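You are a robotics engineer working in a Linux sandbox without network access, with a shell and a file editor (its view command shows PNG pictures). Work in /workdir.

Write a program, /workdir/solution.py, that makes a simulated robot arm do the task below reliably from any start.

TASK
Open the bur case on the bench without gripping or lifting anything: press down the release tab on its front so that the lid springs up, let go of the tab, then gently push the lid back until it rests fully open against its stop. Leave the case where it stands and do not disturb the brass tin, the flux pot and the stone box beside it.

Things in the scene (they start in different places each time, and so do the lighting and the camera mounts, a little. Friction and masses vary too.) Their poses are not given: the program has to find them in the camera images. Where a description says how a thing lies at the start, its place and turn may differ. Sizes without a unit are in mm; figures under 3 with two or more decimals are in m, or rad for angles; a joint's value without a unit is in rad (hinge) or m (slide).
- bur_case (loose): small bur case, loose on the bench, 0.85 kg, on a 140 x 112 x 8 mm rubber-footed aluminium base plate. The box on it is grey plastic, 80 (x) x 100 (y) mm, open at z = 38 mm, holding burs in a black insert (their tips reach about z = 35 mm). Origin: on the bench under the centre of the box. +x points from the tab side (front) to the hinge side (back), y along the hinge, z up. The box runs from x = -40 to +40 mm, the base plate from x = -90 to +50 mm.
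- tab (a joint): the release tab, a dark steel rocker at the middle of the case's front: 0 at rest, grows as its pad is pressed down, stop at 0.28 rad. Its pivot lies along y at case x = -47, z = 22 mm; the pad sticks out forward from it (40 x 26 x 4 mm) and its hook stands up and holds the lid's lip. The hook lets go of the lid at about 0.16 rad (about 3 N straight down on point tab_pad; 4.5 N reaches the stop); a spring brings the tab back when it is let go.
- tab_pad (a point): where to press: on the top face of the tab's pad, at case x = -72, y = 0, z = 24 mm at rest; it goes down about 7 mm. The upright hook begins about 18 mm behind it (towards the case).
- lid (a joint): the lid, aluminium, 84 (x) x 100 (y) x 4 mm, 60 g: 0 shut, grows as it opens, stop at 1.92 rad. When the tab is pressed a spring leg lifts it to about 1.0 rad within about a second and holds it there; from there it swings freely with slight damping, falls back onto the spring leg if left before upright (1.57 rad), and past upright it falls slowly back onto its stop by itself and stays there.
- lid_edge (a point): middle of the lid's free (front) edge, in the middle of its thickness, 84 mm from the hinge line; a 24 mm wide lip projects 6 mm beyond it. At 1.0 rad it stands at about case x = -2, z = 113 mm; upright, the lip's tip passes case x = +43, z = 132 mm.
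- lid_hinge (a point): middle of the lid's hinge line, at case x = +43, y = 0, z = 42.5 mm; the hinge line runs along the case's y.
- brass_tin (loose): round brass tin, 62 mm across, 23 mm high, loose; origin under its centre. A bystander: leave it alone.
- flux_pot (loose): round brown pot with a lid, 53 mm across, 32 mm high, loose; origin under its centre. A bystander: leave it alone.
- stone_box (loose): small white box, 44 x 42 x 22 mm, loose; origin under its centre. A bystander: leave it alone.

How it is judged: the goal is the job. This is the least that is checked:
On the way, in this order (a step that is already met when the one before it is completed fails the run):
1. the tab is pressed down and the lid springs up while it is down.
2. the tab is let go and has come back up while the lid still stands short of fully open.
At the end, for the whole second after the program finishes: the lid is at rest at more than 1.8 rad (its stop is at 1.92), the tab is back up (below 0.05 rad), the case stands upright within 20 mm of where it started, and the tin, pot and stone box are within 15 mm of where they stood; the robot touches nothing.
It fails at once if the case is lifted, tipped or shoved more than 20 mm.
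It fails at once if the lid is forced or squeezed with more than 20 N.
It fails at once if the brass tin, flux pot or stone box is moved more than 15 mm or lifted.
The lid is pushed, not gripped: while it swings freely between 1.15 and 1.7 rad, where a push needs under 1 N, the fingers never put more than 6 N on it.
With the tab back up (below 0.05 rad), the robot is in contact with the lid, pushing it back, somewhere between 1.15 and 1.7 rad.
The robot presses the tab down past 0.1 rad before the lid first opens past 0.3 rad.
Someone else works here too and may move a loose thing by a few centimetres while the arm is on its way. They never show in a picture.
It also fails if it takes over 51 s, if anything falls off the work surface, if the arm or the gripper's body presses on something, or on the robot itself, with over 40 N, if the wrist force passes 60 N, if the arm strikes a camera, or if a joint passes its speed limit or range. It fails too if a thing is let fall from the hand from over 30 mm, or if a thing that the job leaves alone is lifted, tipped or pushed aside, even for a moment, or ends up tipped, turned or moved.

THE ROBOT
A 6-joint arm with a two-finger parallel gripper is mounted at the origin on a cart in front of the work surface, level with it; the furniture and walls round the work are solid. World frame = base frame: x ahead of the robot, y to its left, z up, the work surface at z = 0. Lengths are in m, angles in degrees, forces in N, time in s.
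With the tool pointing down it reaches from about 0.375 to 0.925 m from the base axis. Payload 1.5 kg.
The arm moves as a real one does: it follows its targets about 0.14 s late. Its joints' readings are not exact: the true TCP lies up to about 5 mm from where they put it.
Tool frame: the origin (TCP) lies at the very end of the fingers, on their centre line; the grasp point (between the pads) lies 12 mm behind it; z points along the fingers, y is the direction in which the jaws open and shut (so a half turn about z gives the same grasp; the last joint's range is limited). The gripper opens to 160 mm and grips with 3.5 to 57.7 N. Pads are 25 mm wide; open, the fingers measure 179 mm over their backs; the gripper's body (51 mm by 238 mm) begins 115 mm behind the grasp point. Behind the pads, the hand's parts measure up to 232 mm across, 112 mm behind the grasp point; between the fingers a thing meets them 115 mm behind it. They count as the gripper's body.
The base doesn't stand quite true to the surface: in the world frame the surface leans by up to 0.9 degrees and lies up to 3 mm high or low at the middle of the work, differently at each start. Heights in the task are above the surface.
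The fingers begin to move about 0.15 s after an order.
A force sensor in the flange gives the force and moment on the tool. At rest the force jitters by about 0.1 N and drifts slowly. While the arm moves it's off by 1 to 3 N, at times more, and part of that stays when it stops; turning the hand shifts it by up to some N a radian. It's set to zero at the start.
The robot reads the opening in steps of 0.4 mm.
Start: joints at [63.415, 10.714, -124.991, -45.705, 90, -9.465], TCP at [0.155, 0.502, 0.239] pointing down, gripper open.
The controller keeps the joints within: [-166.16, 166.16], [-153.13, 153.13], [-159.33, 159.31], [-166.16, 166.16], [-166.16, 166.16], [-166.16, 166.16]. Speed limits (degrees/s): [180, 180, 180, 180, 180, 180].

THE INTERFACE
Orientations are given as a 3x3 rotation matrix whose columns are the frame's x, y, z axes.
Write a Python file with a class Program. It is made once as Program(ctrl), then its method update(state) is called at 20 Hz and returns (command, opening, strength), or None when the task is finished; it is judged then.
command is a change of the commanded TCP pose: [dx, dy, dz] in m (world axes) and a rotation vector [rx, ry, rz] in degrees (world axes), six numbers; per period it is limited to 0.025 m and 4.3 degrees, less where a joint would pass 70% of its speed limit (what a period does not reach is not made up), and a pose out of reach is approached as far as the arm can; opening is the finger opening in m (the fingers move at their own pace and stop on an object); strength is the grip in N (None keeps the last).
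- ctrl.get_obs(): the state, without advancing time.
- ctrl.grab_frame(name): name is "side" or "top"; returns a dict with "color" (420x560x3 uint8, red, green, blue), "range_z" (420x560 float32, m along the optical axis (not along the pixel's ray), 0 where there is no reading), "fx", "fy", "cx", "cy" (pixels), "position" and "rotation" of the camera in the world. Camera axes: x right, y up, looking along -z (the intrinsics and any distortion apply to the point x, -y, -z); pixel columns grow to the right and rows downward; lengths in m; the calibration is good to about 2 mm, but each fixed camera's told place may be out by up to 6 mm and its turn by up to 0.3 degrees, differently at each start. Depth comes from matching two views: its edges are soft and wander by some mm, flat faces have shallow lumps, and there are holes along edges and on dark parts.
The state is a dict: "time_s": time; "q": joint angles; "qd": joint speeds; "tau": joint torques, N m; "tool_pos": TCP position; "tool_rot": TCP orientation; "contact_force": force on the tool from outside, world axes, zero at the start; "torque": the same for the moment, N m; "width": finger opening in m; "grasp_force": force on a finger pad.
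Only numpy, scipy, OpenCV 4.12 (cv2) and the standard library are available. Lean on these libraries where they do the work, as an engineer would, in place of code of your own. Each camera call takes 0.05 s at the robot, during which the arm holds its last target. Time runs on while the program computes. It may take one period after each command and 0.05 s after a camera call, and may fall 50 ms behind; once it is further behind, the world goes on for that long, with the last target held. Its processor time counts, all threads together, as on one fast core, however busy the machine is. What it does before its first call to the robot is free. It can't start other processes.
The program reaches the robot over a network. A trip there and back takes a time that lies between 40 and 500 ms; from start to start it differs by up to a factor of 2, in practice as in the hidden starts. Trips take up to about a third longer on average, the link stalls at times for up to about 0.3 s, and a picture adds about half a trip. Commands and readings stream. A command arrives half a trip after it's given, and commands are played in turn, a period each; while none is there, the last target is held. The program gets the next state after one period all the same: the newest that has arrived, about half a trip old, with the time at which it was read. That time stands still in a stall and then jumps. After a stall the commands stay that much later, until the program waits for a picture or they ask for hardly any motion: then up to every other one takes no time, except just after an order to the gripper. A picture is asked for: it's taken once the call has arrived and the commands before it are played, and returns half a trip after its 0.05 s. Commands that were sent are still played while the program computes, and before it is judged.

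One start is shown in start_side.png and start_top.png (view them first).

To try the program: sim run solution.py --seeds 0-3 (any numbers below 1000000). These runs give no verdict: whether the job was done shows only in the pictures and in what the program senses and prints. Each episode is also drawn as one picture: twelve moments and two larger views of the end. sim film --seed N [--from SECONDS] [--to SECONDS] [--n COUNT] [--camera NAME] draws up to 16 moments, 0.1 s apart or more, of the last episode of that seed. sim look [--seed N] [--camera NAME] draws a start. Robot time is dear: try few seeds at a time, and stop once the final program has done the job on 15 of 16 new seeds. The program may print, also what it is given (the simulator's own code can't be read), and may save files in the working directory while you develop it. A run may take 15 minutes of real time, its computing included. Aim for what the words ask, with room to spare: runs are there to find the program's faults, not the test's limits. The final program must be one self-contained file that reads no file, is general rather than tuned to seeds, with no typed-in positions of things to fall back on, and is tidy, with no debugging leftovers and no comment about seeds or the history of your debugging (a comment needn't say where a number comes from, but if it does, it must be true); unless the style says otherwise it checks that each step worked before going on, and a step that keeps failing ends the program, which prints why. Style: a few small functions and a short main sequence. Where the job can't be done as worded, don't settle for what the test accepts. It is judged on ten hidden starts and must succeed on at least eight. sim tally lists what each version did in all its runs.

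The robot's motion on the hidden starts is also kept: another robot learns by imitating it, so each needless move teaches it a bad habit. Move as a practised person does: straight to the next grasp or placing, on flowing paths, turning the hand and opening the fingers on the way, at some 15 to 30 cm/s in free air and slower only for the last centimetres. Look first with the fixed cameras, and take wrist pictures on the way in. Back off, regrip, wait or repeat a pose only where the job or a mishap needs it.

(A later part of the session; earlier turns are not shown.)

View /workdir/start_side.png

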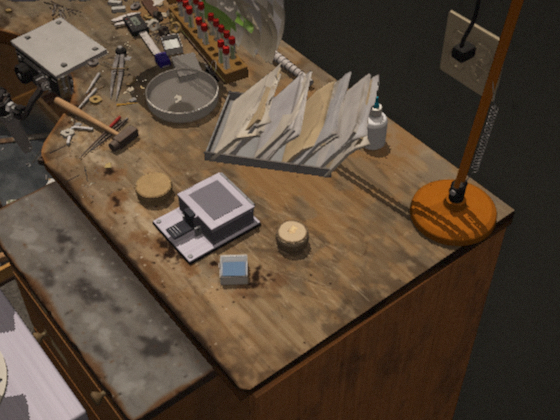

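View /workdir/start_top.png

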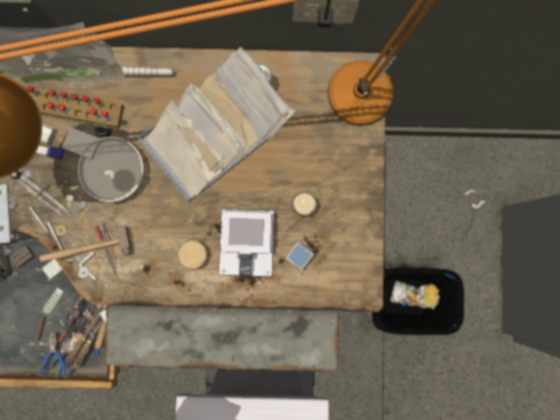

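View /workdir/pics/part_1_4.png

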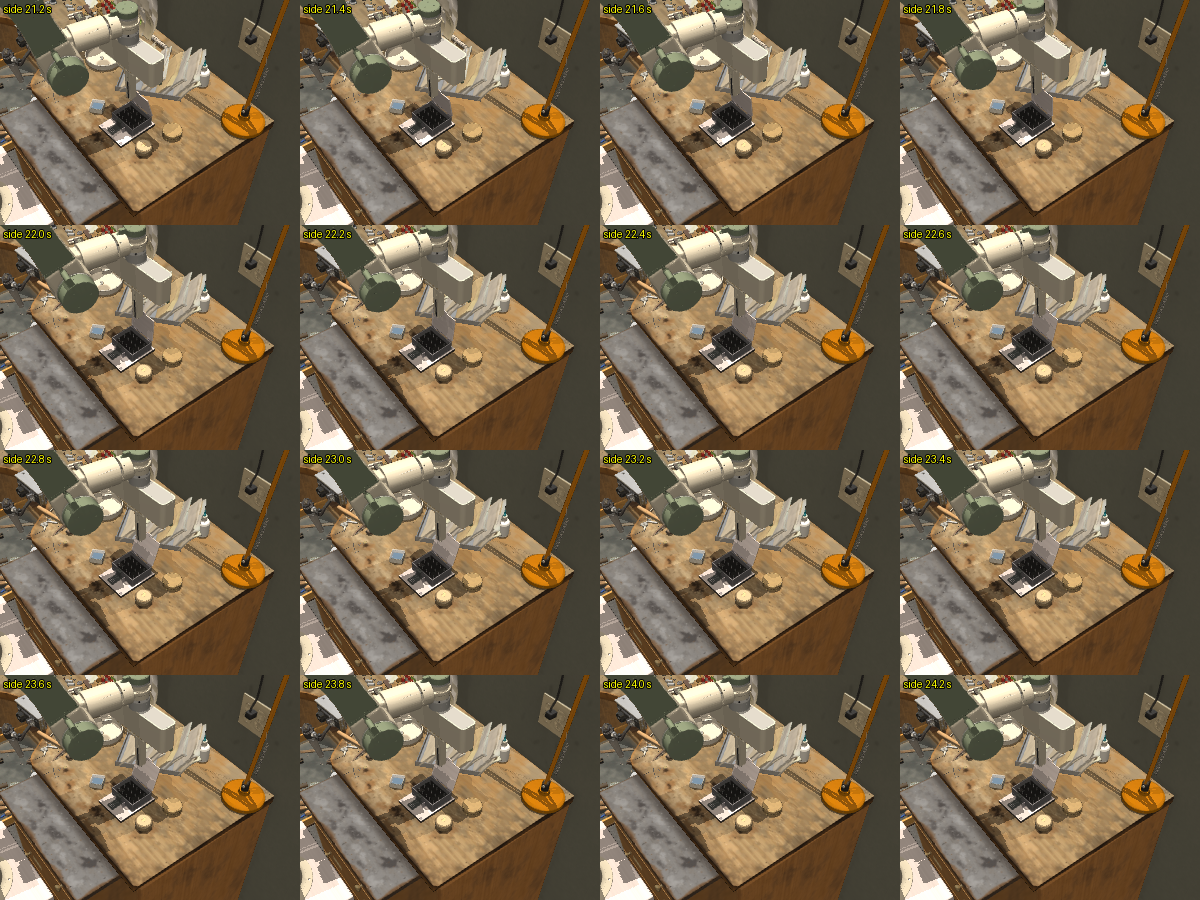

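```bash
cd /workdir; cat > solution.py <<'E'
"""Open the bur case: press its tab with the shut fingers, let go, push the lid back.

A pose is (x, y, z, yaw) in the world. Lengths are in m, angles in rad, forces in N.
"""
import cv2
import numpy as np
from scipy.interpolate import PchipInterpolator
from scipy.spatial.transform import Rotation

PERIOD = 0.05
TRIES = 3
CAMERAS = ("side", "top")
SEARCH_LOW, SEARCH_HIGH = np.array([0.27, -0.36]), np.array([0.82, 0.36])

# The case, in its own frame.
LID_TOP = 0.0445
HINGE = np.array([0.043, 0.0, 0.0425])
LIP_RADIUS = 0.090
PAD_TOP = 0.024
SPRUNG, FULLY_OPEN = 1.0, 1.92

# Rectangles to look for: centre, half sizes, +1 if darker than its surroundings or -1 if lighter.
LID_PANEL = ((0.001, 0.0, LID_TOP), (0.028, 0.036), 1)
HAND_TOP = ((0.0, 0.0, 0.215), (0.0255, 0.119), -1)

# The fingers work pointing down, with the jaws' axis along the hinge.
FINGER_HALF_WIDTH = 0.0125
PRESS_X = -0.081  # the fingertips cover the pad's press point and stay clear of the hook
HOVER_Z = 0.085
PRESS_FORCE = 6.5
PUSH_TO = 1.78  # well past upright, yet the lid is never squeezed against its stop


class Failed(Exception):
    """A step did not work and the job cannot go on."""


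# ---------------------------------------------------------------- seeing

def turn(yaw):
    return Rotation.from_euler("z", yaw).as_matrix()


def to_world(pose, points):
    return np.asarray(points) @ turn(pose[3]).T + pose[:3]


def project(frame, points):
    """Pixel (column, row) and depth of world points."""
    p = (points - frame["position"]) @ frame["rotation"]
    depth = -p[..., 2]
    pixels = np.stack([frame["cx"] + frame["fx"] * p[..., 0] / depth,
                       frame["cy"] - frame["fy"] * p[..., 1] / depth], -1)
    return pixels.astype(np.float32), depth


def height_map(frame, x, y):
    """Heights above the bench on a world grid, from a camera looking down."""
    pixels, depth = project(frame, np.stack([x, y, np.full_like(x, PAD_TOP)], -1))
    seen = cv2.remap(cv2.medianBlur(frame["range_z"], 5), pixels, None, cv2.INTER_NEAREST)
    z = PAD_TOP + (frame["position"][2] - PAD_TOP) * (1 - seen / depth)
    terms = np.stack([x, y, np.ones_like(x)], -1)
    z -= np.median(z[abs(z) < 0.03])
    for band in (0.01, 0.006, 0.004):
        bench = abs(z) < band
        z -= terms @ np.linalg.lstsq(terms[bench], z[bench], rcond=None)[0]
    return np.clip(z, 0, 0.1).astype(np.float32)


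def rough_case_pose(frame, cell=0.004, half=23):
    """Match the heights of lid, tab and base plate against the bench, at every turn."""
    x, y = np.mgrid[SEARCH_LOW[0]:SEARCH_HIGH[0]:cell, SEARCH_LOW[1]:SEARCH_HIGH[1]:cell]
    heights = height_map(frame, x, y)
    grid = np.moveaxis(np.mgrid[-half:half + 1, -half:half + 1] * cell, 0, -1)
    disc = (np.linalg.norm(grid, axis=-1) < half * cell).astype(np.float32)
    energy = cv2.matchTemplate(heights ** 2, disc, cv2.TM_CCORR)
    matches = []
    for yaw in np.radians(np.arange(0, 360, 10)):
        u, v = np.moveaxis(grid @ turn(yaw)[:2, :2], -1, 0)
        model = disc * np.select([(abs(u) < 0.043) & (abs(v) < 0.050),
                                  (abs(u + 0.065) < 0.023) & (abs(v) < 0.013),
                                  (abs(u + 0.020) < 0.070) & (abs(v) < 0.056)], [LID_TOP, PAD_TOP, 0.008])
        error = energy - 2 * cv2.matchTemplate(heights, model.astype(np.float32), cv2.TM_CCORR)
        least, _, (j, i), _ = cv2.minMaxLoc(error)
        matches.append((least + np.sum(model ** 2), x[i + half, 0], y[0, j + half], 0.0, yaw))
    return np.array(min(matches)[1:])


def match_rectangle(frame, rectangle, guess, reach, turns, cell):
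    """The pose near guess at which a level rectangle's outline best fits the picture's edges.

    Also returns a score: about the share of the outline that is seen.
    """
    centre, halves, sign = rectangle
    a, b = np.rint(np.array(halves) / cell).astype(int)
    n = round(reach / cell)
    outline = np.zeros((2 * a + 1, 2 * b + 1, 2), np.float32)
    outline[0, :, 0], outline[-1, :, 0], outline[:, 0, 1], outline[:, -1, 1] = -1, 1, -1, 1
    outline *= sign / abs(outline).sum()
    grid = np.moveaxis(np.mgrid[-a - n:a + n + 1, -b - n:b + n + 1, 0:1][..., 0], 0, -1) * cell
    grey = cv2.GaussianBlur(np.log(cv2.cvtColor(frame["color"], cv2.COLOR_RGB2GRAY) + np.float32(10)), (0, 0), 0.7)
    matches = []
    for yaw in guess[3] + np.radians(turns):
        pose = np.r_[guess[:3], yaw]
        flat = cv2.remap(grey, project(frame, to_world(pose, grid + centre))[0], None, cv2.INTER_LINEAR)
        slopes = np.stack(np.gradient(flat, cell), -1).astype(np.float32)
        edges = slopes / (abs(slopes) + 15)
        _, score, _, (j, i) = cv2.minMaxLoc(cv2.matchTemplate(edges, outline, cv2.TM_CCORR))
        matches.append((score, *to_world(pose, grid[i + a, j + b]), yaw))
    score, *pose = max(matches)
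    return np.array(pose), score


def fit_case(frame, guess, reach):
    """The shut case's pose as one camera sees it, and the score of the fit."""
    pose, _ = match_rectangle(frame, LID_PANEL, guess, reach, np.arange(-25, 26, 5), 0.002)
    return match_rectangle(frame, LID_PANEL, pose, 0.003, np.arange(-3, 4), 0.001)


def hand_offset(frame, state):
    """Where the top camera sees the hand, less where the joints put it."""
    axes = state["tool_rot"]
    rise = HAND_TOP[0][2]
    told = np.r_[state["tool_pos"] - rise * axes[:, 2] - [0, 0, rise], np.arctan2(axes[1, 0], axes[0, 0])]
    seen, score = match_rectangle(frame, HAND_TOP, told, 0.02, [0], 0.001)
    if score < 0.25:
        raise Failed("the top camera does not see the hand where it should be")
    return seen - told


def lid_evidence(frames, poses, angle):
    """Above 0 if the depth pictures show the lid at this angle, below 0 if they see through it."""
    along = np.array([-np.cos(angle), 0, np.sin(angle)])
    radius, y = np.mgrid[0.045:0.076:0.005, -0.04:0.041:0.005]
    lid = HINGE + radius[..., None] * along + y[..., None] * [0, 1, 0]
    evidence = 0.0
    for name, frame in frames.items():
        points = to_world(poses[name], lid)
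        pixels, depth = project(frame, points)
        beyond = cv2.remap(frame["range_z"], pixels, None, cv2.INTER_NEAREST) - depth
        view = frame["position"] - points.mean((0, 1))
        facing = abs(view @ turn(poses[name][3]) @ np.cross(along, [0, 1, 0])) / np.linalg.norm(view)
        evidence += facing * (np.mean(abs(beyond) < 0.022) - np.mean(beyond > 0.028))
    return evidence


# ---------------------------------------------------------------- planning

def hand_rotation(case, tool_pos, tool_rot):
    """Fingers down and square to the case; of the two such turns, the one easier on the wrist."""
    swing = np.arctan2(case[1], case[0]) - np.arctan2(tool_pos[1], tool_pos[0])
    easy = np.arctan2(tool_rot[1, 0], tool_rot[0, 0]) + swing / 2
    yaw = easy + (case[3] - easy + np.pi / 2) % np.pi - np.pi / 2
    return Rotation.from_euler("xz", [np.pi, yaw])


def round_the_base(start, goal, least_radius=0.45):
    """A midway point that keeps the path from start to goal out of the arm's inner blind ring."""
    middle = (start + goal) / 2
    middle[:2] *= max(1.0, least_radius / np.linalg.norm(middle[:2]))
    middle[2] = 0.7 * start[2] + 0.3 * goal[2]
    return middle


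def push_point(angle, overlap=0.018):
    """TCP in the case's frame at which the fingers' side holds the lid at this angle."""
    radius = LIP_RADIUS if angle < np.pi / 2 else LIP_RADIUS - overlap
    return HINGE + [-radius * np.cos(angle) - 0.002 - FINGER_HALF_WIDTH, 0, LIP_RADIUS * np.sin(angle) - overlap]


def timed_path(points, speeds, end_speed=0.0, accel=0.5):
    """One position per period along a smooth curve, within the speed given for each point."""
    knots = np.r_[0, np.cumsum(np.linalg.norm(np.diff(points, axis=0), axis=1) + 1e-6)]
    curve = PchipInterpolator(knots, points)
    u = np.linspace(0, knots[-1], 400)
    steps = np.linalg.norm(np.diff(curve(u), axis=0), axis=1)
    s = np.cumsum(steps) - steps / 2
    speed = np.minimum.reduce([np.interp(u[1:], knots, speeds), np.sqrt(2 * accel * s),
                               np.sqrt(end_speed ** 2 + 2 * accel * (steps.sum() - s))])
    t = np.r_[0, np.cumsum(steps / speed)]
    return curve(np.interp(np.linspace(0, t[-1], int(t[-1] / PERIOD) + 2)[1:], t, u))


# ---------------------------------------------------------------- doing

class Program:
    def __init__(self, ctrl):
        self.ctrl = ctrl
        self.state = ctrl.get_obs()
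        self.steps = self.open_case()

    def update(self, state):
        self.state = state
        try:
            return next(self.steps, None)
        except Failed as reason:
            print("Stopped:", reason)
            return None

    def open_case(self):
        self.find_case()
        yield from self.go_to_tab()
        yield from self.release_lid()
        yield from self.push_lid_back()
        print("The lid rests fully open.")

    def command(self, position, rotation):
        change = np.r_[position - self.position, (rotation * self.rotation.inv()).as_rotvec(degrees=True)]
        self.position, self.rotation = position, rotation
        return change, 0.0, 10.0

    def move(self, points, speeds, end_speed=0.0):
        """Flow through world points, turning the hand square to the case on the way."""
        path = timed_path(np.vstack([self.position, points]), [speeds[0], *speeds], end_speed)
        start = self.rotation
        whole_turn = (hand_rotation(self.case, self.position, start.as_matrix()) * start.inv()).as_rotvec()
        for i, position in enumerate(path, 1):
            share = (1 - np.cos(np.pi * i / len(path))) / 2
            yield self.command(position, Rotation.from_rotvec(share * whole_turn) * start)

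    def look(self):
        return {name: self.ctrl.grab_frame(name) for name in CAMERAS}

    def take_bearings(self):
        """With the arm at rest and free, reckon its pose and force from the present readings."""
        self.state = self.ctrl.get_obs()
        self.position = np.array(self.state["tool_pos"])
        self.rotation = Rotation.from_matrix(self.state["tool_rot"])
        self.idle_force = self.state["contact_force"][2]

    def find_case(self):
        """Set self.seen: the case's pose as each camera, with its own mounting error, sees it."""
        for _ in range(TRIES):
            frames = self.look()
            guess = rough_case_pose(frames["top"])
            fits = {name: fit_case(frame, guess, 0.024) for name, frame in frames.items()}
            if min(score for _, score in fits.values()) > 0.4:
                self.seen = {name: pose for name, (pose, _) in fits.items()}
                self.case = self.seen["top"]
                self.take_bearings()
                return
        raise Failed("the shut case is not found in both cameras")

    def go_to_tab(self):
        above = to_world(self.case, [PRESS_X, 0, HOVER_Z])
        yield from self.move([round_the_base(self.position, above), above], [0.3, 0.25])

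    def aim(self):
        """From above the tab, find the case again, as it may have been moved, relative to the hand."""
        frames = self.look()
        fits = {name: fit_case(frame, self.seen[name], 0.06) for name, frame in frames.items()}
        best = max(fits, key=lambda name: fits[name][1])
        pose, score = fits[best]
        self.take_bearings()
        if score < 0.4:
            return False
        moved = pose - self.seen[best]
        self.seen = {name: pose + moved for name, pose in self.seen.items()}
        self.case = self.seen["top"] - hand_offset(frames["top"], self.state)
        return True

    def press_tab(self):
        """Come down on the pad, ever slower as it resists, until it meets its stop."""
        yield from self.move(to_world(self.case, [[PRESS_X, 0, 0.062], [PRESS_X, 0, PAD_TOP + 0.011]]),
                             [0.12, 0.06], end_speed=0.02)
        forces = [0.0, 0.0]
        for _ in range(round(8 / PERIOD)):
            forces.append(self.state["contact_force"][2] - self.idle_force)
            force = np.mean(forces[-2:])
            if force > PRESS_FORCE or self.position[2] < 0.002:
                return
            # The target never runs far ahead of the last reading, however late that comes.
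            lead = np.interp(force, [1.0, 3.0, 5.0], [0.006, 0.003, 0.002])
            room = lead - (self.state["tool_pos"][2] - self.position[2])
            step = np.clip(room, 0, PERIOD * np.interp(force, [1.0, 3.0, 5.0], [0.018, 0.006, 0.003]))
            yield self.command(self.position - [0, 0, step], self.rotation)

    def release_lid(self):
        for _ in range(TRIES):
            if self.aim():
                yield from self.press_tab()
                for _ in range(TRIES):
                    if lid_evidence(self.look(), self.seen, SPRUNG) > 0.1:
                        return
                yield from self.move([to_world(self.case, [PRESS_X, 0, HOVER_Z])], [0.12])
            else:
                yield from self.move([to_world(self.case, [PRESS_X - 0.04, 0, HOVER_Z + 0.06])], [0.15])
        raise Failed("the lid does not spring up")

    def push_lid_back(self):
        """Rise off the tab, carry the lid's lip along its arc past upright, and draw clear."""
        arc = [push_point(angle) for angle in np.linspace(SPRUNG, PUSH_TO, 6)]
        way_in = [[PRESS_X, 0, 0.045], [-0.062, 0, 0.082]]
        for _ in range(TRIES):
            yield from self.move(to_world(self.case, way_in + arc), [0.12, 0.15] + [0.05] * 5 + [0.03])
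            yield from self.move([to_world(self.case, [-0.01, 0, 0.165])], [0.12])
            frames = self.look()
            if lid_evidence(frames, self.seen, FULLY_OPEN) > lid_evidence(frames, self.seen, SPRUNG) + 0.1:
                return
            way_in = [[-0.05, 0, 0.14], [-0.05, 0, 0.105]]
        raise Failed("the lid does not stay open")
E
cat > t4.py <<'E'
from solution import *
import glob,pickle,time
np.set_printoptions(precision=4,suppress=True,linewidth=160); cv2.setNumThreads(1)
for fn in sorted(glob.glob('data/c*.pkl')):
    d=pickle.load(open(fn,'rb')); t=time.time()
    p=rough_case_pose(d['top']); t1=time.time()
    a=fit_case(d['top'],p,.024); t2=time.time(); b=fit_case(d['side'],p,.06)
    print(p,'%.3f %.3f %.3f'%(t1-t,t2-t1,time.time()-t2),a,b,lid_evidence({n:d[n] for n in CAMERAS},{'top':a[0],'side':b[0]},1.0))
log,fr,pose=pickle.load(open(sorted(glob.glob('data/e*.pkl'))[-1],'rb'))
seen={n:fit_case(fr[0][n],pose,.02)[0] for n in CAMERAS}
for f in fr[1:]:
    print([fit_case(f[n],seen[n],.06) for n in CAMERAS],hand_offset(f['top'],f['obs']))
    for n in CAMERAS: print('   ',np.array([lid_evidence({n:f[n]},seen,a) for a in(.6,.8,1,1.2,1.5,1.7,1.92)]))
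E
python3 t4.py
```

```text
[ 0.558  -0.116   0.      0.8727] 0.074 0.163 0.204 (array([ 0.5573, -0.1181,  0.    ,  0.8203]), 0.719123125076294) (array([ 0.5566, -0.1174,  0.    ,  0.8203]), 0.8528625965118408) -0.7034434003257026
[ 0.566  -0.124   0.      4.1888] 0.062 0.158 0.222 (array([ 0.5661, -0.1218,  0.    ,  4.1713]), 0.8255575895309448) (array([ 0.5582, -0.1195,  0.    ,  4.1713]), 0.9023505449295044) -1.4342019008358888
[ 0.454  -0.084   0.      2.7925] 0.059 0.168 0.220 (array([ 0.4555, -0.0823,  0.    ,  2.8623]), 0.7878304719924927) (array([ 0.4606, -0.0941,  0.    ,  2.8623]), 0.8765816688537598) -1.0937019508807733
[ 0.566  -0.108   0.      3.6652] 0.053 0.167 0.197 (array([ 0.565 , -0.1063,  0.    ,  3.7176]), 0.7854354381561279) (array([ 0.5646, -0.0995,  0.    ,  3.7001]), 0.8614369630813599) -1.4838776609505762
[ 0.514 -0.004  0.     0.   ] 0.053 0.133 0.157 (array([ 0.5108, -0.0013,  0.    ,  0.0698]), 0.7321854829788208) (array([ 0.5139, -0.003 ,  0.    ,  0.0698]), 0.8858417868614197) -0.5125821981923248
[ 0.514  -0.036   0.      5.9341] 0.037 0.108 0.213 (array([ 0.5077, -0.033 ,  0.    ,  5.8469]), 0.6923694610595703) (array([ 0.5076, -0.0308,  0.    ,  5.8643]), 0.8799551129341125) -0.7598000772365718
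[(array([ 0.5137, -0.0036,  0.    ,  0.088 ]), 0.6832118034362793), (array([ 0.5116, -0.0017,  0.    ,  0.0705]), 0.767166256904602)] [-0.0022  0.0028  0.      0.    ]
    [-0.0694 -0.0242 -0.0023 -0.0308 -0.1919 -0.3528 -0.5171]
    [-0.7149 -0.6635 -0.495  -0.3044 -0.0043 -0.2124 -0.4294]
[(array([ 0.5138, -0.0045,  0.    ,  0.088 ]), 0.5722795724868774), (array([ 0.5116, -0.0017,  0.    ,  0.0705]), 0.7618680000305176)] [-0.0022  0.0028  0.      0.    ]
    [ 0.009   0.0016 -0.0004 -0.0228 -0.1953 -0.4271 -0.6263]
    [-0.7014 -0.6635 -0.495  -0.3044 -0.004  -0.2106 -0.4294]
[(array([ 0.5201, -0.0396,  0.    , -0.0167]), 0.5029845237731934), (array([0.5194, 0.0019, 0.    , 0.0531]), 0.6791335344314575)] [-0.0022  0.0028  0.      0.    ]
    [-0.009  -0.0065  0.0008 -0.0308 -0.3632 -0.5386 -0.6493]
    [-0.317   0.145   0.4701 -0.0486 -0.0025 -0.2124 -0.4294]
[(array([ 0.5185, -0.0155,  0.    , -0.0167]), 0.6056424379348755), (array([0.5204, 0.001 , 0.    , 0.0356]), 0.680106520652771)] [-0.0032  0.0028  0.      0.    ]
    [-0.2172 -0.0823  0.0004 -0.0495 -0.2022 -0.39   -0.5976]
    [-0.3103  0.2174  0.4867 -0.1253 -0.0033 -0.2124 -0.4294]
[(array([ 0.5175, -0.0175,  0.    ,  0.0182]), 0.5721209049224854), (array([ 0.5147, -0.043 ,  0.    ,  0.4196]), 0.5401772856712341)] [-0.0021  0.0018  0.      0.    ]
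    [-0.3257 -0.1873 -0.0164 -0.1553 -0.0411  0.39    0.4367]
    [-0.1956 -0.1115 -0.0416 -0.0537  0.      0.      0.    ]
[(array([ 0.5159, -0.0184,  0.    ,  0.1054]), 0.5939448475837708), (array([ 0.4636,  0.0137,  0.    , -0.1738]), 0.4308333396911621)] [-0.0011  0.0019  0.      0.    ]
    [-0.2805 -0.1873 -0.0168 -0.1446 -0.329   0.39    0.655 ]
    [0.     0.     0.     0.     0.     0.     0.1191]
```

```bash
cd /workdir; python3 - <<'E'
s=open('solution.py').read()
a=s.index('    centre, halves, sign = rectangle'); b=s.index('def fit_case')
s=s[:a]+'''    centre, halves, sign = rectangle
    a, b = np.rint(np.array(halves) / cell).astype(int)
    n = round(reach / cell)
    size = (2 * (b + n) + 1, 2 * (a + n) + 1)
    corners = np.float32([[0, 0], [1, 0], [1, 1], [0, 1]]) * np.float32(size)
    local = np.c_[corners[:, ::-1] - [a + n, b + n], np.zeros(4)] * cell + centre
    grey = cv2.GaussianBlur(np.log(cv2.cvtColor(frame["color"], cv2.COLOR_RGB2GRAY) + np.float32(10)), (0, 0), 0.7)
    hidden = hidden_above(frame, guess[2] + centre[2] + 0.03)
    grey[hidden] = np.nan
    near, far_x, far_y = slice(0, 2 * n + 1), slice(2 * a, None), slice(2 * b, None)
    matches = []
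    for yaw in guess[3] + np.radians(turns):
        pose = np.r_[guess[:3], yaw]
        warp = cv2.getPerspectiveTransform(project(frame, to_world(pose, local))[0], corners)
        slopes = np.array(np.gradient(cv2.warpPerspective(grey, warp, size), cell))
        edges = cv2.patchNaNs(slopes / (abs(slopes) + 15), 0)
        across = cv2.boxFilter(edges[0], -1, (2 * b, 1), anchor=(0, 0), normalize=False)
        along = cv2.boxFilter(edges[1], -1, (1, 2 * a), anchor=(0, 0), normalize=False)
        outline = across[far_x, near] + along[near, far_y] - across[near, near] - along[near, near]
        _, score, _, (j, i) = cv2.minMaxLoc(sign * outline / (4 * (a + b)))
        matches.append((score, *to_world(pose, [(i - n) * cell, (j - n) * cell, 0]), yaw))
    score, *pose = max(matches)
    return np.array(pose), score


'''+s[b:]
s=s.replace('''    hidden = hidden_above(frame, guess[2] + centre[2] + 0.03)
    grey[hidden] = np.nan
''','''    grey[pixel_heights(frame) > guess[2] + centre[2] + 0.03] = np.nan  # hidden by the arm
''')
a=s.index('def height_map'); b=s.index('    terms = np.stack([x, y')
s=s[:a]+'''def pixel_heights(frame):
    """World z of what each pixel shows; NaN where there is no reading."""
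    rows, columns = np.ogrid[:frame["range_z"].shape[0], :frame["range_z"].shape[1]]
    ray_z = frame["rotation"][2]
    slope = ray_z[0] * (columns - frame["cx"]) / frame["fx"] - ray_z[1] * (rows - frame["cy"]) / frame["fy"] - ray_z[2]
    depth = cv2.medianBlur(frame["range_z"], 5)
    return np.where(depth > 0, frame["position"][2] + depth * slope, np.nan).astype(np.float32)


def height_map(frame, x, y):
    """Heights above the bench on a world grid, from a camera looking down."""
    pixels, _ = project(frame, np.stack([x, y, np.full_like(x, PAD_TOP)], -1))
    z = cv2.remap(pixel_heights(frame), pixels, None, cv2.INTER_NEAREST)
'''+s[b:]
s=s.replace("return np.clip(z, 0, 0.1).astype(np.float32)","return np.clip(np.nan_to_num(z, nan=PAD_TOP), 0, 0.1)")
open('solution.py','w').write(s)
open('dbg.py','w').write(s.replace("    return np.array(min(matches)[1:])","    m=min(matches); print('  margin',round(m[0],4),round(min(k[0] for k in matches if np.cos(k[4]-m[4])<.7),4))\n    return np.array(min(matches)[1:])"))
E
sed -i 's/from solution/from dbg/' t4.py; python3 t4.py | grep -v '^    \['
```

```text
  margin 0.0808 0.1745
[ 0.558  -0.116   0.      0.8727] 0.095 0.047 0.043 (array([ 0.5566, -0.1174,  0.    ,  0.8203]), 0.7209733724594116) (array([ 0.5566, -0.1174,  0.    ,  0.8203]), 0.8543581962585449) -0.7077292746425152
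  margin 0.113 0.186
[ 0.566  -0.124   0.      4.1888] 0.061 0.025 0.025 (array([ 0.5661, -0.1218,  0.    ,  4.1713]), 0.8281645178794861) (array([ 0.5582, -0.1195,  0.    ,  4.1713]), 0.9033632874488831) -1.4342019008358888
  margin 0.062 0.1531
[ 0.454  -0.084   0.      2.7925] 0.032 0.020 0.023 (array([ 0.4555, -0.0823,  0.    ,  2.8623]), 0.7901002764701843) (array([ 0.4606, -0.0941,  0.    ,  2.8623]), 0.8777119517326355) -1.0937019508807733
  margin 0.0817 0.1715
[ 0.566  -0.108   0.      3.6652] 0.035 0.026 0.023 (array([ 0.5649, -0.1064,  0.    ,  3.7001]), 0.7885602712631226) (array([ 0.5651, -0.1004,  0.    ,  3.7001]), 0.8627271056175232) -1.483281549765871
  margin 0.0706 0.1748
[0.514  0.     0.     0.1745] 0.033 0.021 0.024 (array([ 0.5111, -0.0012,  0.    ,  0.0698]), 0.7366079688072205) (array([ 0.5143, -0.003 ,  0.    ,  0.0698]), 0.8883861303329468) -0.507965787511607
  margin 0.0978 0.1889
[ 0.514  -0.036   0.      5.9341] 0.033 0.019 0.021 (array([ 0.5077, -0.033 ,  0.    ,  5.8469]), 0.6947652697563171) (array([ 0.5076, -0.0308,  0.    ,  5.8643]), 0.8810555934906006) -0.7598000772365718
[(array([ 0.5147, -0.0035,  0.    ,  0.0531]), 0.6635104417800903), (array([ 0.5116, -0.0017,  0.    ,  0.0705]), 0.7702106237411499)] [-0.0022  0.0028  0.      0.    ]
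[(array([ 0.4797, -0.0445,  0.    ,  0.1404]), 0.5395311713218689), (array([ 0.5116, -0.0017,  0.    ,  0.0705]), 0.7648743391036987)] [-0.0032  0.0028  0.      0.    ]
[(array([ 0.4878, -0.055 ,  0.    , -0.0167]), 0.4379993975162506), (array([0.5193, 0.0029, 0.    , 0.0531]), 0.5664833784103394)] [-0.0032  0.0028  0.      0.    ]
[(array([ 0.5186, -0.0185,  0.    ,  0.0182]), 0.6086997985839844), (array([0.5203, 0.0029, 0.    , 0.0531]), 0.5735100507736206)] [-0.0021  0.0018  0.      0.    ]
[(array([ 0.5175, -0.0176,  0.    ,  0.0182]), 0.5732219815254211), (array([ 0.5198, -0.0518,  0.    , -0.0342]), 0.5130915641784668)] [-0.0021  0.0018  0.      0.    ]
[(array([ 0.5159, -0.0184,  0.    ,  0.1054]), 0.5956313610076904), (array([ 0.4769,  0.0084,  0.    , -0.4007]), 0.25533631443977356)] [-0.0021  0.0018  0.      0.    ]
```

```bash
cd /workdir; python3 - <<'E'
s=open('solution.py').read()
s=s.replace('''            if min(score for _, score in fits.values()) > 0.4:
                self.seen = {name: pose for name, (pose, _) in fits.items()}
''','''            self.clear_score = {name: score for name, (_, score) in fits.items()}
            if min(self.clear_score.values()) > 0.45:
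                self.seen = {name: pose for name, (pose, _) in fits.items()}
''')
s=s.replace('''fits[name][1])
        pose, score''','''fits[name][1] / self.clear_score[name])
        pose, score''').replace("if score < 0.4:\n            return False","if score < 0.8 * self.clear_score[best]:\n            return False")
open('solution.py','w').write(s)
E
cat > wrap.txt <<'E'

import pickle,time
np.set_printoptions(precision=4,suppress=True,linewidth=160)
def _spy(f):
    def g(*a):
        r=f(*a); print(' ',f.__name__,a[2] if f.__name__=='lid_evidence' else '',r); return r
    return g
fit_case=_spy(fit_case); hand_offset=_spy(hand_offset); lid_evidence=_spy(lid_evidence)
_P=Program
class Program(_P):
    def __init__(s,c): s.log=[]; s.fr=[]; super().__init__(c)
    def look(s):
        f=super().look(); o=s.ctrl.get_obs(); s.fr.append((f,o)); print('look %.2f'%o['time_s'],o['tool_pos'],'fz %.1f'%(o['contact_force'][2]-getattr(s,'idle_force',0)),'q6 %.0f q3 %.0f'%(o['q'][5],o['q'][2])); return f
    def update(s,st):
        r=super().update(st); s.log.append((st,getattr(s,'position',None),r))
        if r is None: pickle.dump((s.log,s.fr,s.seen,s.case),open('/workdir/data/r%d.pkl'%time.time_ns(),'wb'))
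        return r
E
cat solution.py wrap.txt > dev.py; sim run dev.py --seeds 0-3
```

```text
seed 0: ran (11.62 s)
  peaks (forces smoothed over 0.04 s; joint_speed as a share of its limit): {'wrist_N': 13.56, 'joint_speed': 0.21}
  printed:
    look 0.27 [0.1538 0.5003 0.2373] fz -0.1 q6 -9 q3 -125
      fit_case  (array([ 0.558 , -0.1199,  0.    ,  4.1713]), 0.9039420485496521)
      fit_case  (array([ 0.5664, -0.1213,  0.    ,  4.1713]), 0.8291603922843933)
    look 3.69 [ 0.6085 -0.0498  0.0865] fz -0.6 q6 -72 q3 -118
      fit_case  (array([ 0.558 , -0.1199,  0.    ,  4.1713]), 0.8977915048599243)
      fit_case  (array([ 0.5664, -0.1213,  0.    ,  4.1713]), 0.8097487688064575)
      hand_offset  [0.0072 0.0003 0.     0.    ]
    look 6.48 [ 0.6016 -0.0531  0.018 ] fz 12.3 q6 -72 q3 -118
      lid_evidence 1.0 1.450653774226439
    look 10.28 [ 0.5642 -0.1137  0.1641] fz -0.1 q6 -79 q3 -121
      lid_evidence 1.92 0.5250746493665783
      lid_evidence 1.0 -0.9293730545992336
    The lid rests fully open.
seed 1: ran (11.87 s)
  peaks (forces smoothed over 0.04 s; joint_speed as a share of its limit): {'wrist_N': 12.31, 'joint_speed': 0.21}
  printed:
    look 0.23 [0.1535 0.4998 0.2345] fz 0.0 q6 -9 q3 -125
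      fit_case  (array([ 0.4606, -0.0941,  0.    ,  2.8623]), 0.878640353679657)
      fit_case  (array([ 0.4555, -0.0823,  0.    ,  2.8623]), 0.7899807095527649)
    look 3.62 [ 0.5343 -0.102   0.0894] fz -0.8 q6 -4 q3 -130
      fit_case  (array([ 0.4606, -0.0941,  0.    ,  2.8623]), 0.8694326281547546)
      fit_case  (array([ 0.4482, -0.1596,  0.    ,  2.4784]), 0.39221954345703125)
      hand_offset  [-0.0012  0.0066  0.      0.    ]
    look 6.78 [ 0.5348 -0.1122  0.0153] fz 12.0 q6 -5 q3 -129
      lid_evidence 1.0 0.5681685488071669
    look 10.55 [ 0.4652 -0.0926  0.1639] fz 0.3 q6 -6 q3 -139
      lid_evidence 1.92 0.04360148737227913
      lid_evidence 1.0 -0.5296486471931217
    The lid rests fully open.
seed 2: ran (12.14 s, 0.11 s of it while the program computed)
  peaks (forces smoothed over 0.04 s; joint_speed as a share of its limit): {'wrist_N': 18.28, 'joint_speed': 0.21}
  printed:
    look 0.35 [0.1538 0.5003 0.2373] fz -0.1 q6 -9 q3 -125
      fit_case  (array([ 0.5651, -0.1004,  0.    ,  3.7001]), 0.8626874089241028)
      fit_case  (array([ 0.5649, -0.1064,  0.    ,  3.7001]), 0.7887208461761475)
    look 3.93 [ 0.6338 -0.0615  0.0864] fz 0.8 q6 -45 q3 -113
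      fit_case  (array([ 0.5651, -0.1004,  0.    ,  3.7001]), 0.8673110008239746)
      fit_case  (array([ 0.5645, -0.1077,  0.    ,  3.7176]), 0.6270739436149597)
      hand_offset  [0.0081 0.0003 0.     0.    ]
    look 6.90 [ 0.6263 -0.0646  0.0141] fz 15.0 q6 -46 q3 -114
      lid_evidence 1.0 1.4802979488407981
    look 10.82 [ 0.5648 -0.1019  0.1642] fz -0.9 q6 -51 q3 -122
      lid_evidence 1.92 0.4492932048943483
      lid_evidence 1.0 -0.8937483569258863
    The lid rests fully open.
seed 3: ran (11.85 s)
  peaks (forces smoothed over 0.04 s; joint_speed as a share of its limit): {'wrist_N': 12.4, 'joint_speed': 0.21}
  printed:
    look 0.22 [0.1537 0.4997 0.2344] fz 0.1 q6 -9 q3 -125
      fit_case  (array([ 0.5566, -0.1174,  0.    ,  0.8203]), 0.8546050786972046)
      fit_case  (array([ 0.5566, -0.1174,  0.    ,  0.8203]), 0.7210230827331543)
    look 3.80 [ 0.5022 -0.1739  0.0894] fz -0.7 q6 -76 q3 -132
      fit_case  (array([ 0.5566, -0.1174,  0.    ,  0.8378]), 0.66350257396698)
      fit_case  (array([ 0.5566, -0.1174,  0.    ,  0.8203]), 0.7252784371376038)
      hand_offset  [ 0.0037 -0.0048  0.      0.    ]
    look 6.74 [ 0.4983 -0.1725  0.0118] fz 12.6 q6 -76 q3 -132
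      lid_evidence 1.0 0.5048452892584813
    look 10.53 [ 0.5462 -0.1205  0.1646] fz 0.1 q6 -68 q3 -124
      lid_evidence 1.92 1.033690502282791
      lid_evidence 1.0 -0.2028839853840339
    The lid rests fully open.
seed 0 drawn, picture: /workdir/pics/film_11_0.png
seed 1 drawn, picture: /workdir/pics/film_11_1.png
seed 2 drawn, picture: /workdir/pics/film_11_2.png
seed 3 drawn, picture: /workdir/pics/film_11_3.png
4 run
```

View /workdir/pics/film_11_2.png

```bash
cd /workdir; cat > t5.py <<'E'
from solution import *
import glob,pickle,sys
np.set_printoptions(precision=1,suppress=True,linewidth=160)
fs=sorted(glob.glob('data/r*.pkl'))[-int(sys.argv[1]):]
rows=[];plots=[]
for fn in fs:
    log,fr,seen,case=pickle.load(open(fn,'rb'))
    row=[]
    for f,o in fr[:2]+fr[-2:]:
        n='side'; c=project(f[n],to_world(seen[n],[-.01,0,.05]))[0].astype(int); row.append(cv2.resize(f[n]['color'][c[1]-80:c[1]+80,c[0]-80:c[0]+80,::-1],None,fx=2,fy=2,interpolation=cv2.INTER_CUBIC))
    f=fr[-1][0];n='top'; c=project(f[n],to_world(seen[n],[-.01,0,.05]))[0].astype(int); row.append(cv2.resize(f[n]['color'][c[1]-80:c[1]+80,c[0]-80:c[0]+80,::-1],None,fx=2,fy=2,interpolation=cv2.INTER_CUBIC))
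    t=np.array([l[0]['time_s'] for l in log]); P=np.array([l[0]['tool_pos'] for l in log]); F=np.array([l[0]['contact_force'] for l in log])
    im=np.full((320,400,3),255,np.uint8); v=np.linalg.norm(np.diff(P,axis=0),axis=1)/np.maximum(np.diff(t),.02)
    L=(P-case[:3])@turn(case[3]); Fl=(F-F[np.argmin(abs(t-fr[1][1]['time_s']))])@turn(case[3])
    for x,y,col in((t[1:],v*800,(0,0,0)),(t,Fl[:,2]*10+100,(0,0,255)),(t,Fl[:,0]*10+200,(0,160,0)),(t,P[:,2]*1200,(255,0,0))):
        cv2.polylines(im,[np.c_[x*30,318-y].astype(np.int32)],False,col)
    rows.append(np.hstack(row+[im]))
    if len(sys.argv)>2:
        for i in range(len(t)):
            if L[i,2]<.045 and i%2==0: print('%.2f'%t[i],L[i]*1000,'%.1f'%(log[i][1][2]*1000),Fl[i])
        print()
for k in range(0,len(rows),4): cv2.imwrite('o%d.png'%(k//4),np.vstack(rows[k:k+4]))
E
python3 t5.py 4 v
```

View /workdir/o0.png

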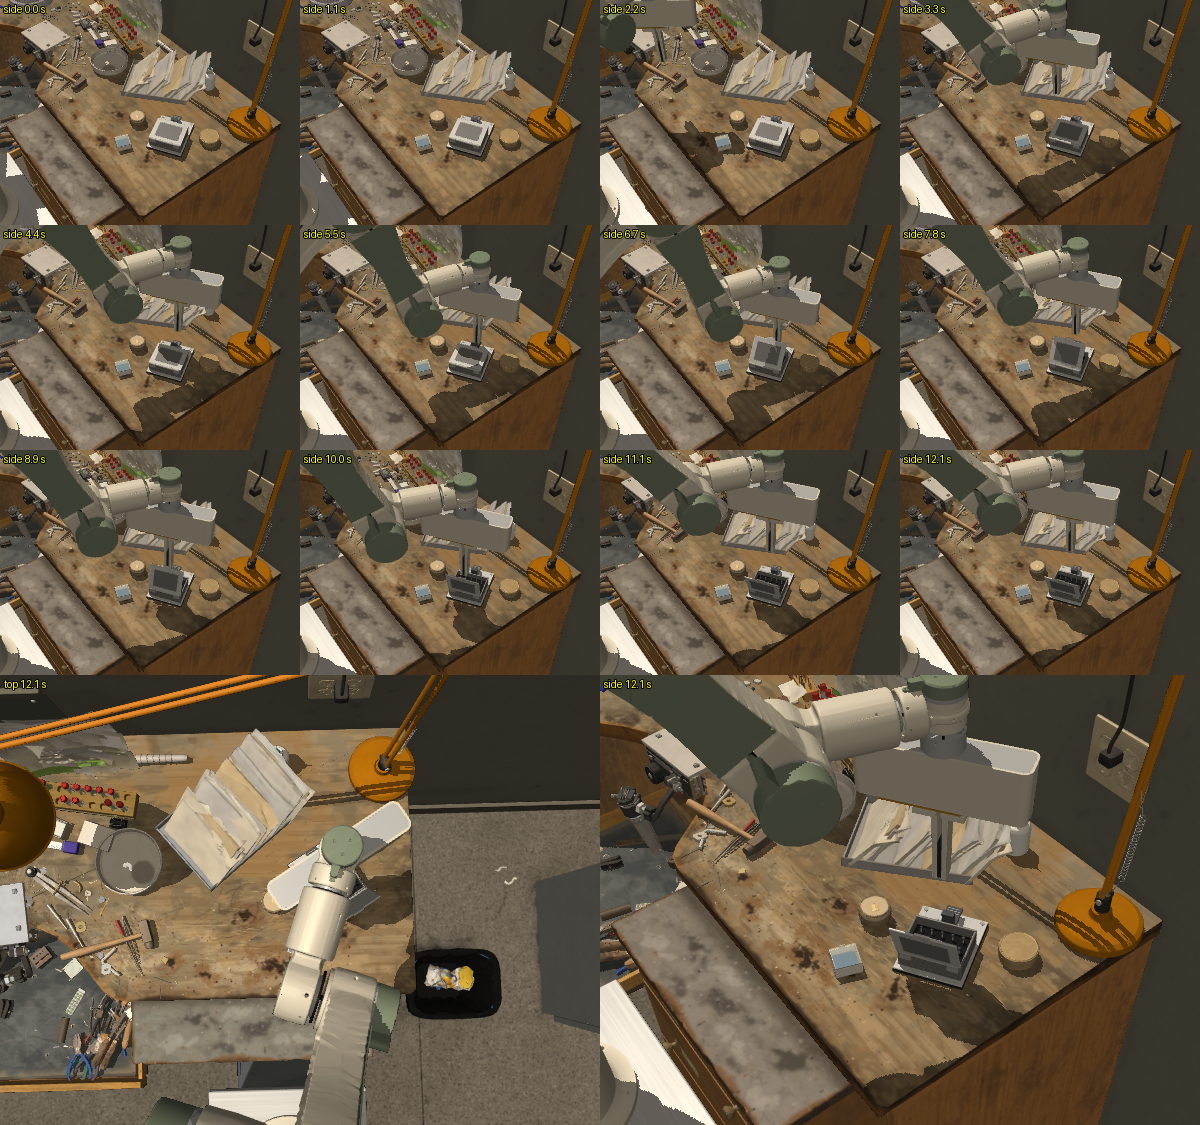

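```text
4.55 [-82.4   0.2  41.2] 35.0 [ 0.2 -0.2  0.1]
4.66 [-82.1   0.1  35.5] 33.2 [ 0.1 -0.3 -0.4]
4.74 [-81.9  -0.1  34.5] 31.4 [-0.3 -0.  -0.3]
4.86 [-81.4  -1.3  34.3] 29.6 [0.1 0.  0.6]
4.96 [-81.4  -1.   32.4] 27.8 [-0.6 -0.2 -0.3]
5.05 [-81.5  -0.8  30.5] 26.0 [-0.1 -1.2 -0.4]
5.16 [-81.5  -0.7  28.3] 24.2 [-0.2 -1.2 -0.2]
5.26 [-81.5  -0.6  26.4] 22.4 [ 0. -1. -0.]
5.34 [-81.5  -0.6  24.9] 20.6 [-0.3 -0.5  0.1]
5.46 [-81.5  -0.6  22.7] 18.8 [-0.1 -1.   0.6]
5.55 [-81.5  -0.6  21.1] 17.0 [ 0.1 -1.4 -0.2]
5.66 [-81.5  -0.6  19.1] 15.2 [-0.2 -0.5  1.1]
5.76 [-81.6  -0.7  17.5] 14.6 [-0.2 -0.1  3.1]
5.86 [-81.5  -0.7  15.7] 14.0 [-0.8  0.1  2.7]
5.96 [-81.4  -0.7  14.7] 13.3 [-0.5  0.2  3. ]
6.05 [-81.4  -0.7  14.2] 12.7 [-0.3  1.   3.7]
6.15 [-81.3  -0.7  13.6] 12.2 [0.1 1.2 3.8]
6.25 [-81.2  -0.7  13. ] 11.9 [-0.1  0.9  4.8]
6.36 [-81.1  -0.7  12.4] 11.6 [0.6 0.7 4.6]
6.45 [-81.1  -0.8  12.1] 11.2 [0.2 1.4 6.7]
6.79 [-81.   -0.9  11.8] 14.4 [-0.3  4.6 12.6]
6.89 [-81.   -0.9  11.8] 22.5 [-0.4  4.3 12.4]
6.99 [-81.2  -0.7  12.7] 34.2 [ 0.7 -0.3  3.5]
7.10 [-81.6  -0.5  18.6] 46.1 [ 0.9 -1.9 -0.6]
7.19 [-82.1   0.2  28. ] 58.2 [-0.7 -0.7 -1.5]
7.29 [-81.9  -0.5  40.6] 70.0 [-1.4 -0.6 -1. ]
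7.32 [-81.8  -0.6  43.6] 81.1 [-1.2 -0.4 -0.6]

4.50 [-79.9  -0.4  39.1] 34.1 [0.2 0.7 0.6]
4.59 [-79.9  -0.1  35. ] 32.3 [0.  0.6 0. ]
4.70 [-80.2   0.8  34.7] 30.5 [ 0.4 -0.   1.6]
4.80 [-80.4   1.7  34.2] 28.8 [0.4 0.2 0.8]
4.90 [-80.5   1.1  32.1] 27.0 [0.1 0.6 1. ]
5.00 [-80.6   0.8  30. ] 25.2 [0.4 0.4 0.8]
5.08 [-80.7   0.8  28.4] 23.4 [0.3 0.6 0.9]
5.20 [-80.7   0.7  26.2] 21.6 [1.1 0.4 1. ]
5.31 [-80.8   0.8  24.3] 19.9 [0.4 0.1 2.2]
5.40 [-80.8   0.8  22.9] 19.9 [ 0.1 -1.4  3.1]
5.49 [-80.8   0.8  21.3] 19.5 [ 0.9 -0.8  4.7]
5.60 [-80.7   0.8  20.1] 19.1 [ 0.9 -1.2  4.8]
5.70 [-80.7   0.8  19.8] 18.7 [ 1.  -1.5  5. ]
5.80 [-80.7   0.8  19.4] 18.4 [ 0.8 -1.5  5.2]
5.90 [-80.6   0.8  19. ] 18.1 [ 1.1 -1.3  5.8]
5.98 [-80.6   0.8  18.7] 17.8 [ 1.  -1.5  6. ]
6.10 [-80.5   0.9  18.3] 17.5 [ 0.7 -2.2  6.9]
6.53 [-80.6   1.   18. ] 20.7 [ 2.2 -5.5 12.8]
6.63 [-80.6   1.   18. ] 28.7 [ 2.1 -5.8 12.8]
6.72 [-80.5   0.9  18.3] 40.4 [ 0.8 -1.7  6.4]
6.83 [-80.8   0.7  22.8] 52.4 [0.1 0.9 1.7]
6.93 [-80.5  -0.   32.1] 64.4 [0.2 0.1 0.3]

4.42 [-80.8   0.9  38.2] 34.1 [-0.5  1.6  0.6]
4.53 [-80.6   0.9  34.5] 32.3 [-0.6  0.9 -0.1]
4.62 [-81.9   0.9  34.7] 30.5 [-0.5  1.3  1.4]
4.72 [-82.1   1.   33.6] 28.9 [0.  1.  0.9]
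4.82 [-81.7   0.9  31.5] 27.2 [-0.2  0.6  0.9]
4.92 [-81.5   0.9  29.4] 25.5 [0.2 1.3 0.7]
5.03 [-81.4   0.9  27.6] 23.8 [-0.3  1.3  1.1]
5.12 [-81.4   0.9  26.1] 22.2 [-0.2  0.8  1.6]
5.22 [-81.4   0.9  24.4] 20.8 [-0.1  0.2  1.3]
5.32 [-81.3   0.9  22.6] 19.3 [0.4 0.6 2.1]
5.42 [-81.4   0.9  21.4] 18.7 [0.8 1.1 3.1]
5.51 [-81.4   0.9  20. ] 18.2 [1.2 1.1 3.8]
5.62 [-81.4   0.9  18.9] 17.8 [1.8 1.1 3.9]
5.72 [-81.4   0.9  18.3] 17.4 [2.2 1.5 4.2]
5.82 [-81.3   0.9  17.9] 17.0 [2.1 1.8 4.5]
5.91 [-81.3   0.9  17.4] 16.7 [2.6 1.5 4.8]
6.02 [-81.3   0.9  17. ] 16.4 [3.  1.6 5. ]
6.12 [-81.2   0.9  16.6] 16.1 [2.9 1.7 5.3]
6.22 [-81.2   0.9  16.3] 15.8 [3.5 1.8 5.8]
6.32 [-81.2   0.8  16. ] 15.5 [3.9 2.1 5.4]
6.42 [-81.3   0.8  15.7] 15.2 [3.5 1.7 6. ]
6.51 [-81.4   0.8  15.5] 16.0 [3.7 2.  7.2]
6.88 [-81.4   0.8  15.3] 21.5 [ 6.4  1.5 11.8]
6.98 [-81.4   0.8  15.4] 31.7 [4.6 1.8 8.7]
7.08 [-81.7   0.8  18.2] 43.5 [0.7 2.3 2.8]
7.18 [-81.2   0.1  26.2] 55.4 [ 1.2  0.6 -1.5]
7.28 [-81.4   0.   38.1] 67.1 [-0.5  2.4 -0.4]

4.73 [-80.   -0.1  41.3] 35.0 [-1.2  0.6  0.7]
4.73 [-80.   -0.1  41.3] 35.0 [-1.2  0.6  0.7]
4.97 [-80.8   0.9  34.9] 33.2 [ 0.2  0.1 -0.5]
5.08 [-81.1   1.2  35.2] 31.4 [-0.6 -0.  -0.8]
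5.18 [-81.4   1.5  35.2] 29.6 [-0.4  0.2 -0.1]
5.28 [-81.2   1.4  33.5] 27.8 [-0.1 -0.1  0.3]
5.38 [-80.9   1.   31.3] 26.0 [ 0.  -1.1  0.1]
5.47 [-81.    0.9  29.3] 24.2 [-0.1  0.2  0.1]
5.58 [-81.1   0.8  27.5] 22.4 [ 0.  -0.8  0.6]
5.66 [-81.1   0.7  26. ] 20.6 [-0.1 -0.   0.1]
5.78 [-81.1   0.7  23.9] 18.8 [-0.   0.6  1. ]
5.87 [-81.1   0.7  22.2] 17.0 [0.6 0.7 0.6]
5.97 [-81.3   0.8  20.5] 15.9 [ 0.6 -1.4  2.4]
6.06 [-81.3   0.8  19.1] 15.4 [ 0.9 -1.1  3.3]
6.18 [-81.2   0.8  16.8] 14.7 [ 0.6 -1.7  3.6]
6.27 [-81.1   0.8  15.9] 14.2 [ 1.2 -0.3  4.1]
6.38 [-81.1   0.8  15.3] 13.7 [ 1.4 -1.1  4.4]
6.47 [-81.    0.8  14.7] 13.2 [ 2.  -1.6  4.8]
6.58 [-81.1   0.9  14.4] 14.1 [ 4.1 -2.9  8.3]
7.00 [-81.2   1.1  14.1] 19.6 [ 6.8 -6.4 15.4]
7.10 [-81.2   1.1  14.1] 29.9 [ 6.8 -6.2 15. ]
7.21 [-81.2   0.8  15.7] 41.8 [ 0.  -0.8  2.6]
7.30 [-81.3   0.8  22. ] 53.7 [-1.1  0.9  0.2]
7.41 [-80.9   0.5  33.9] 65.6 [ 0.6  0.9 -0.9]
```

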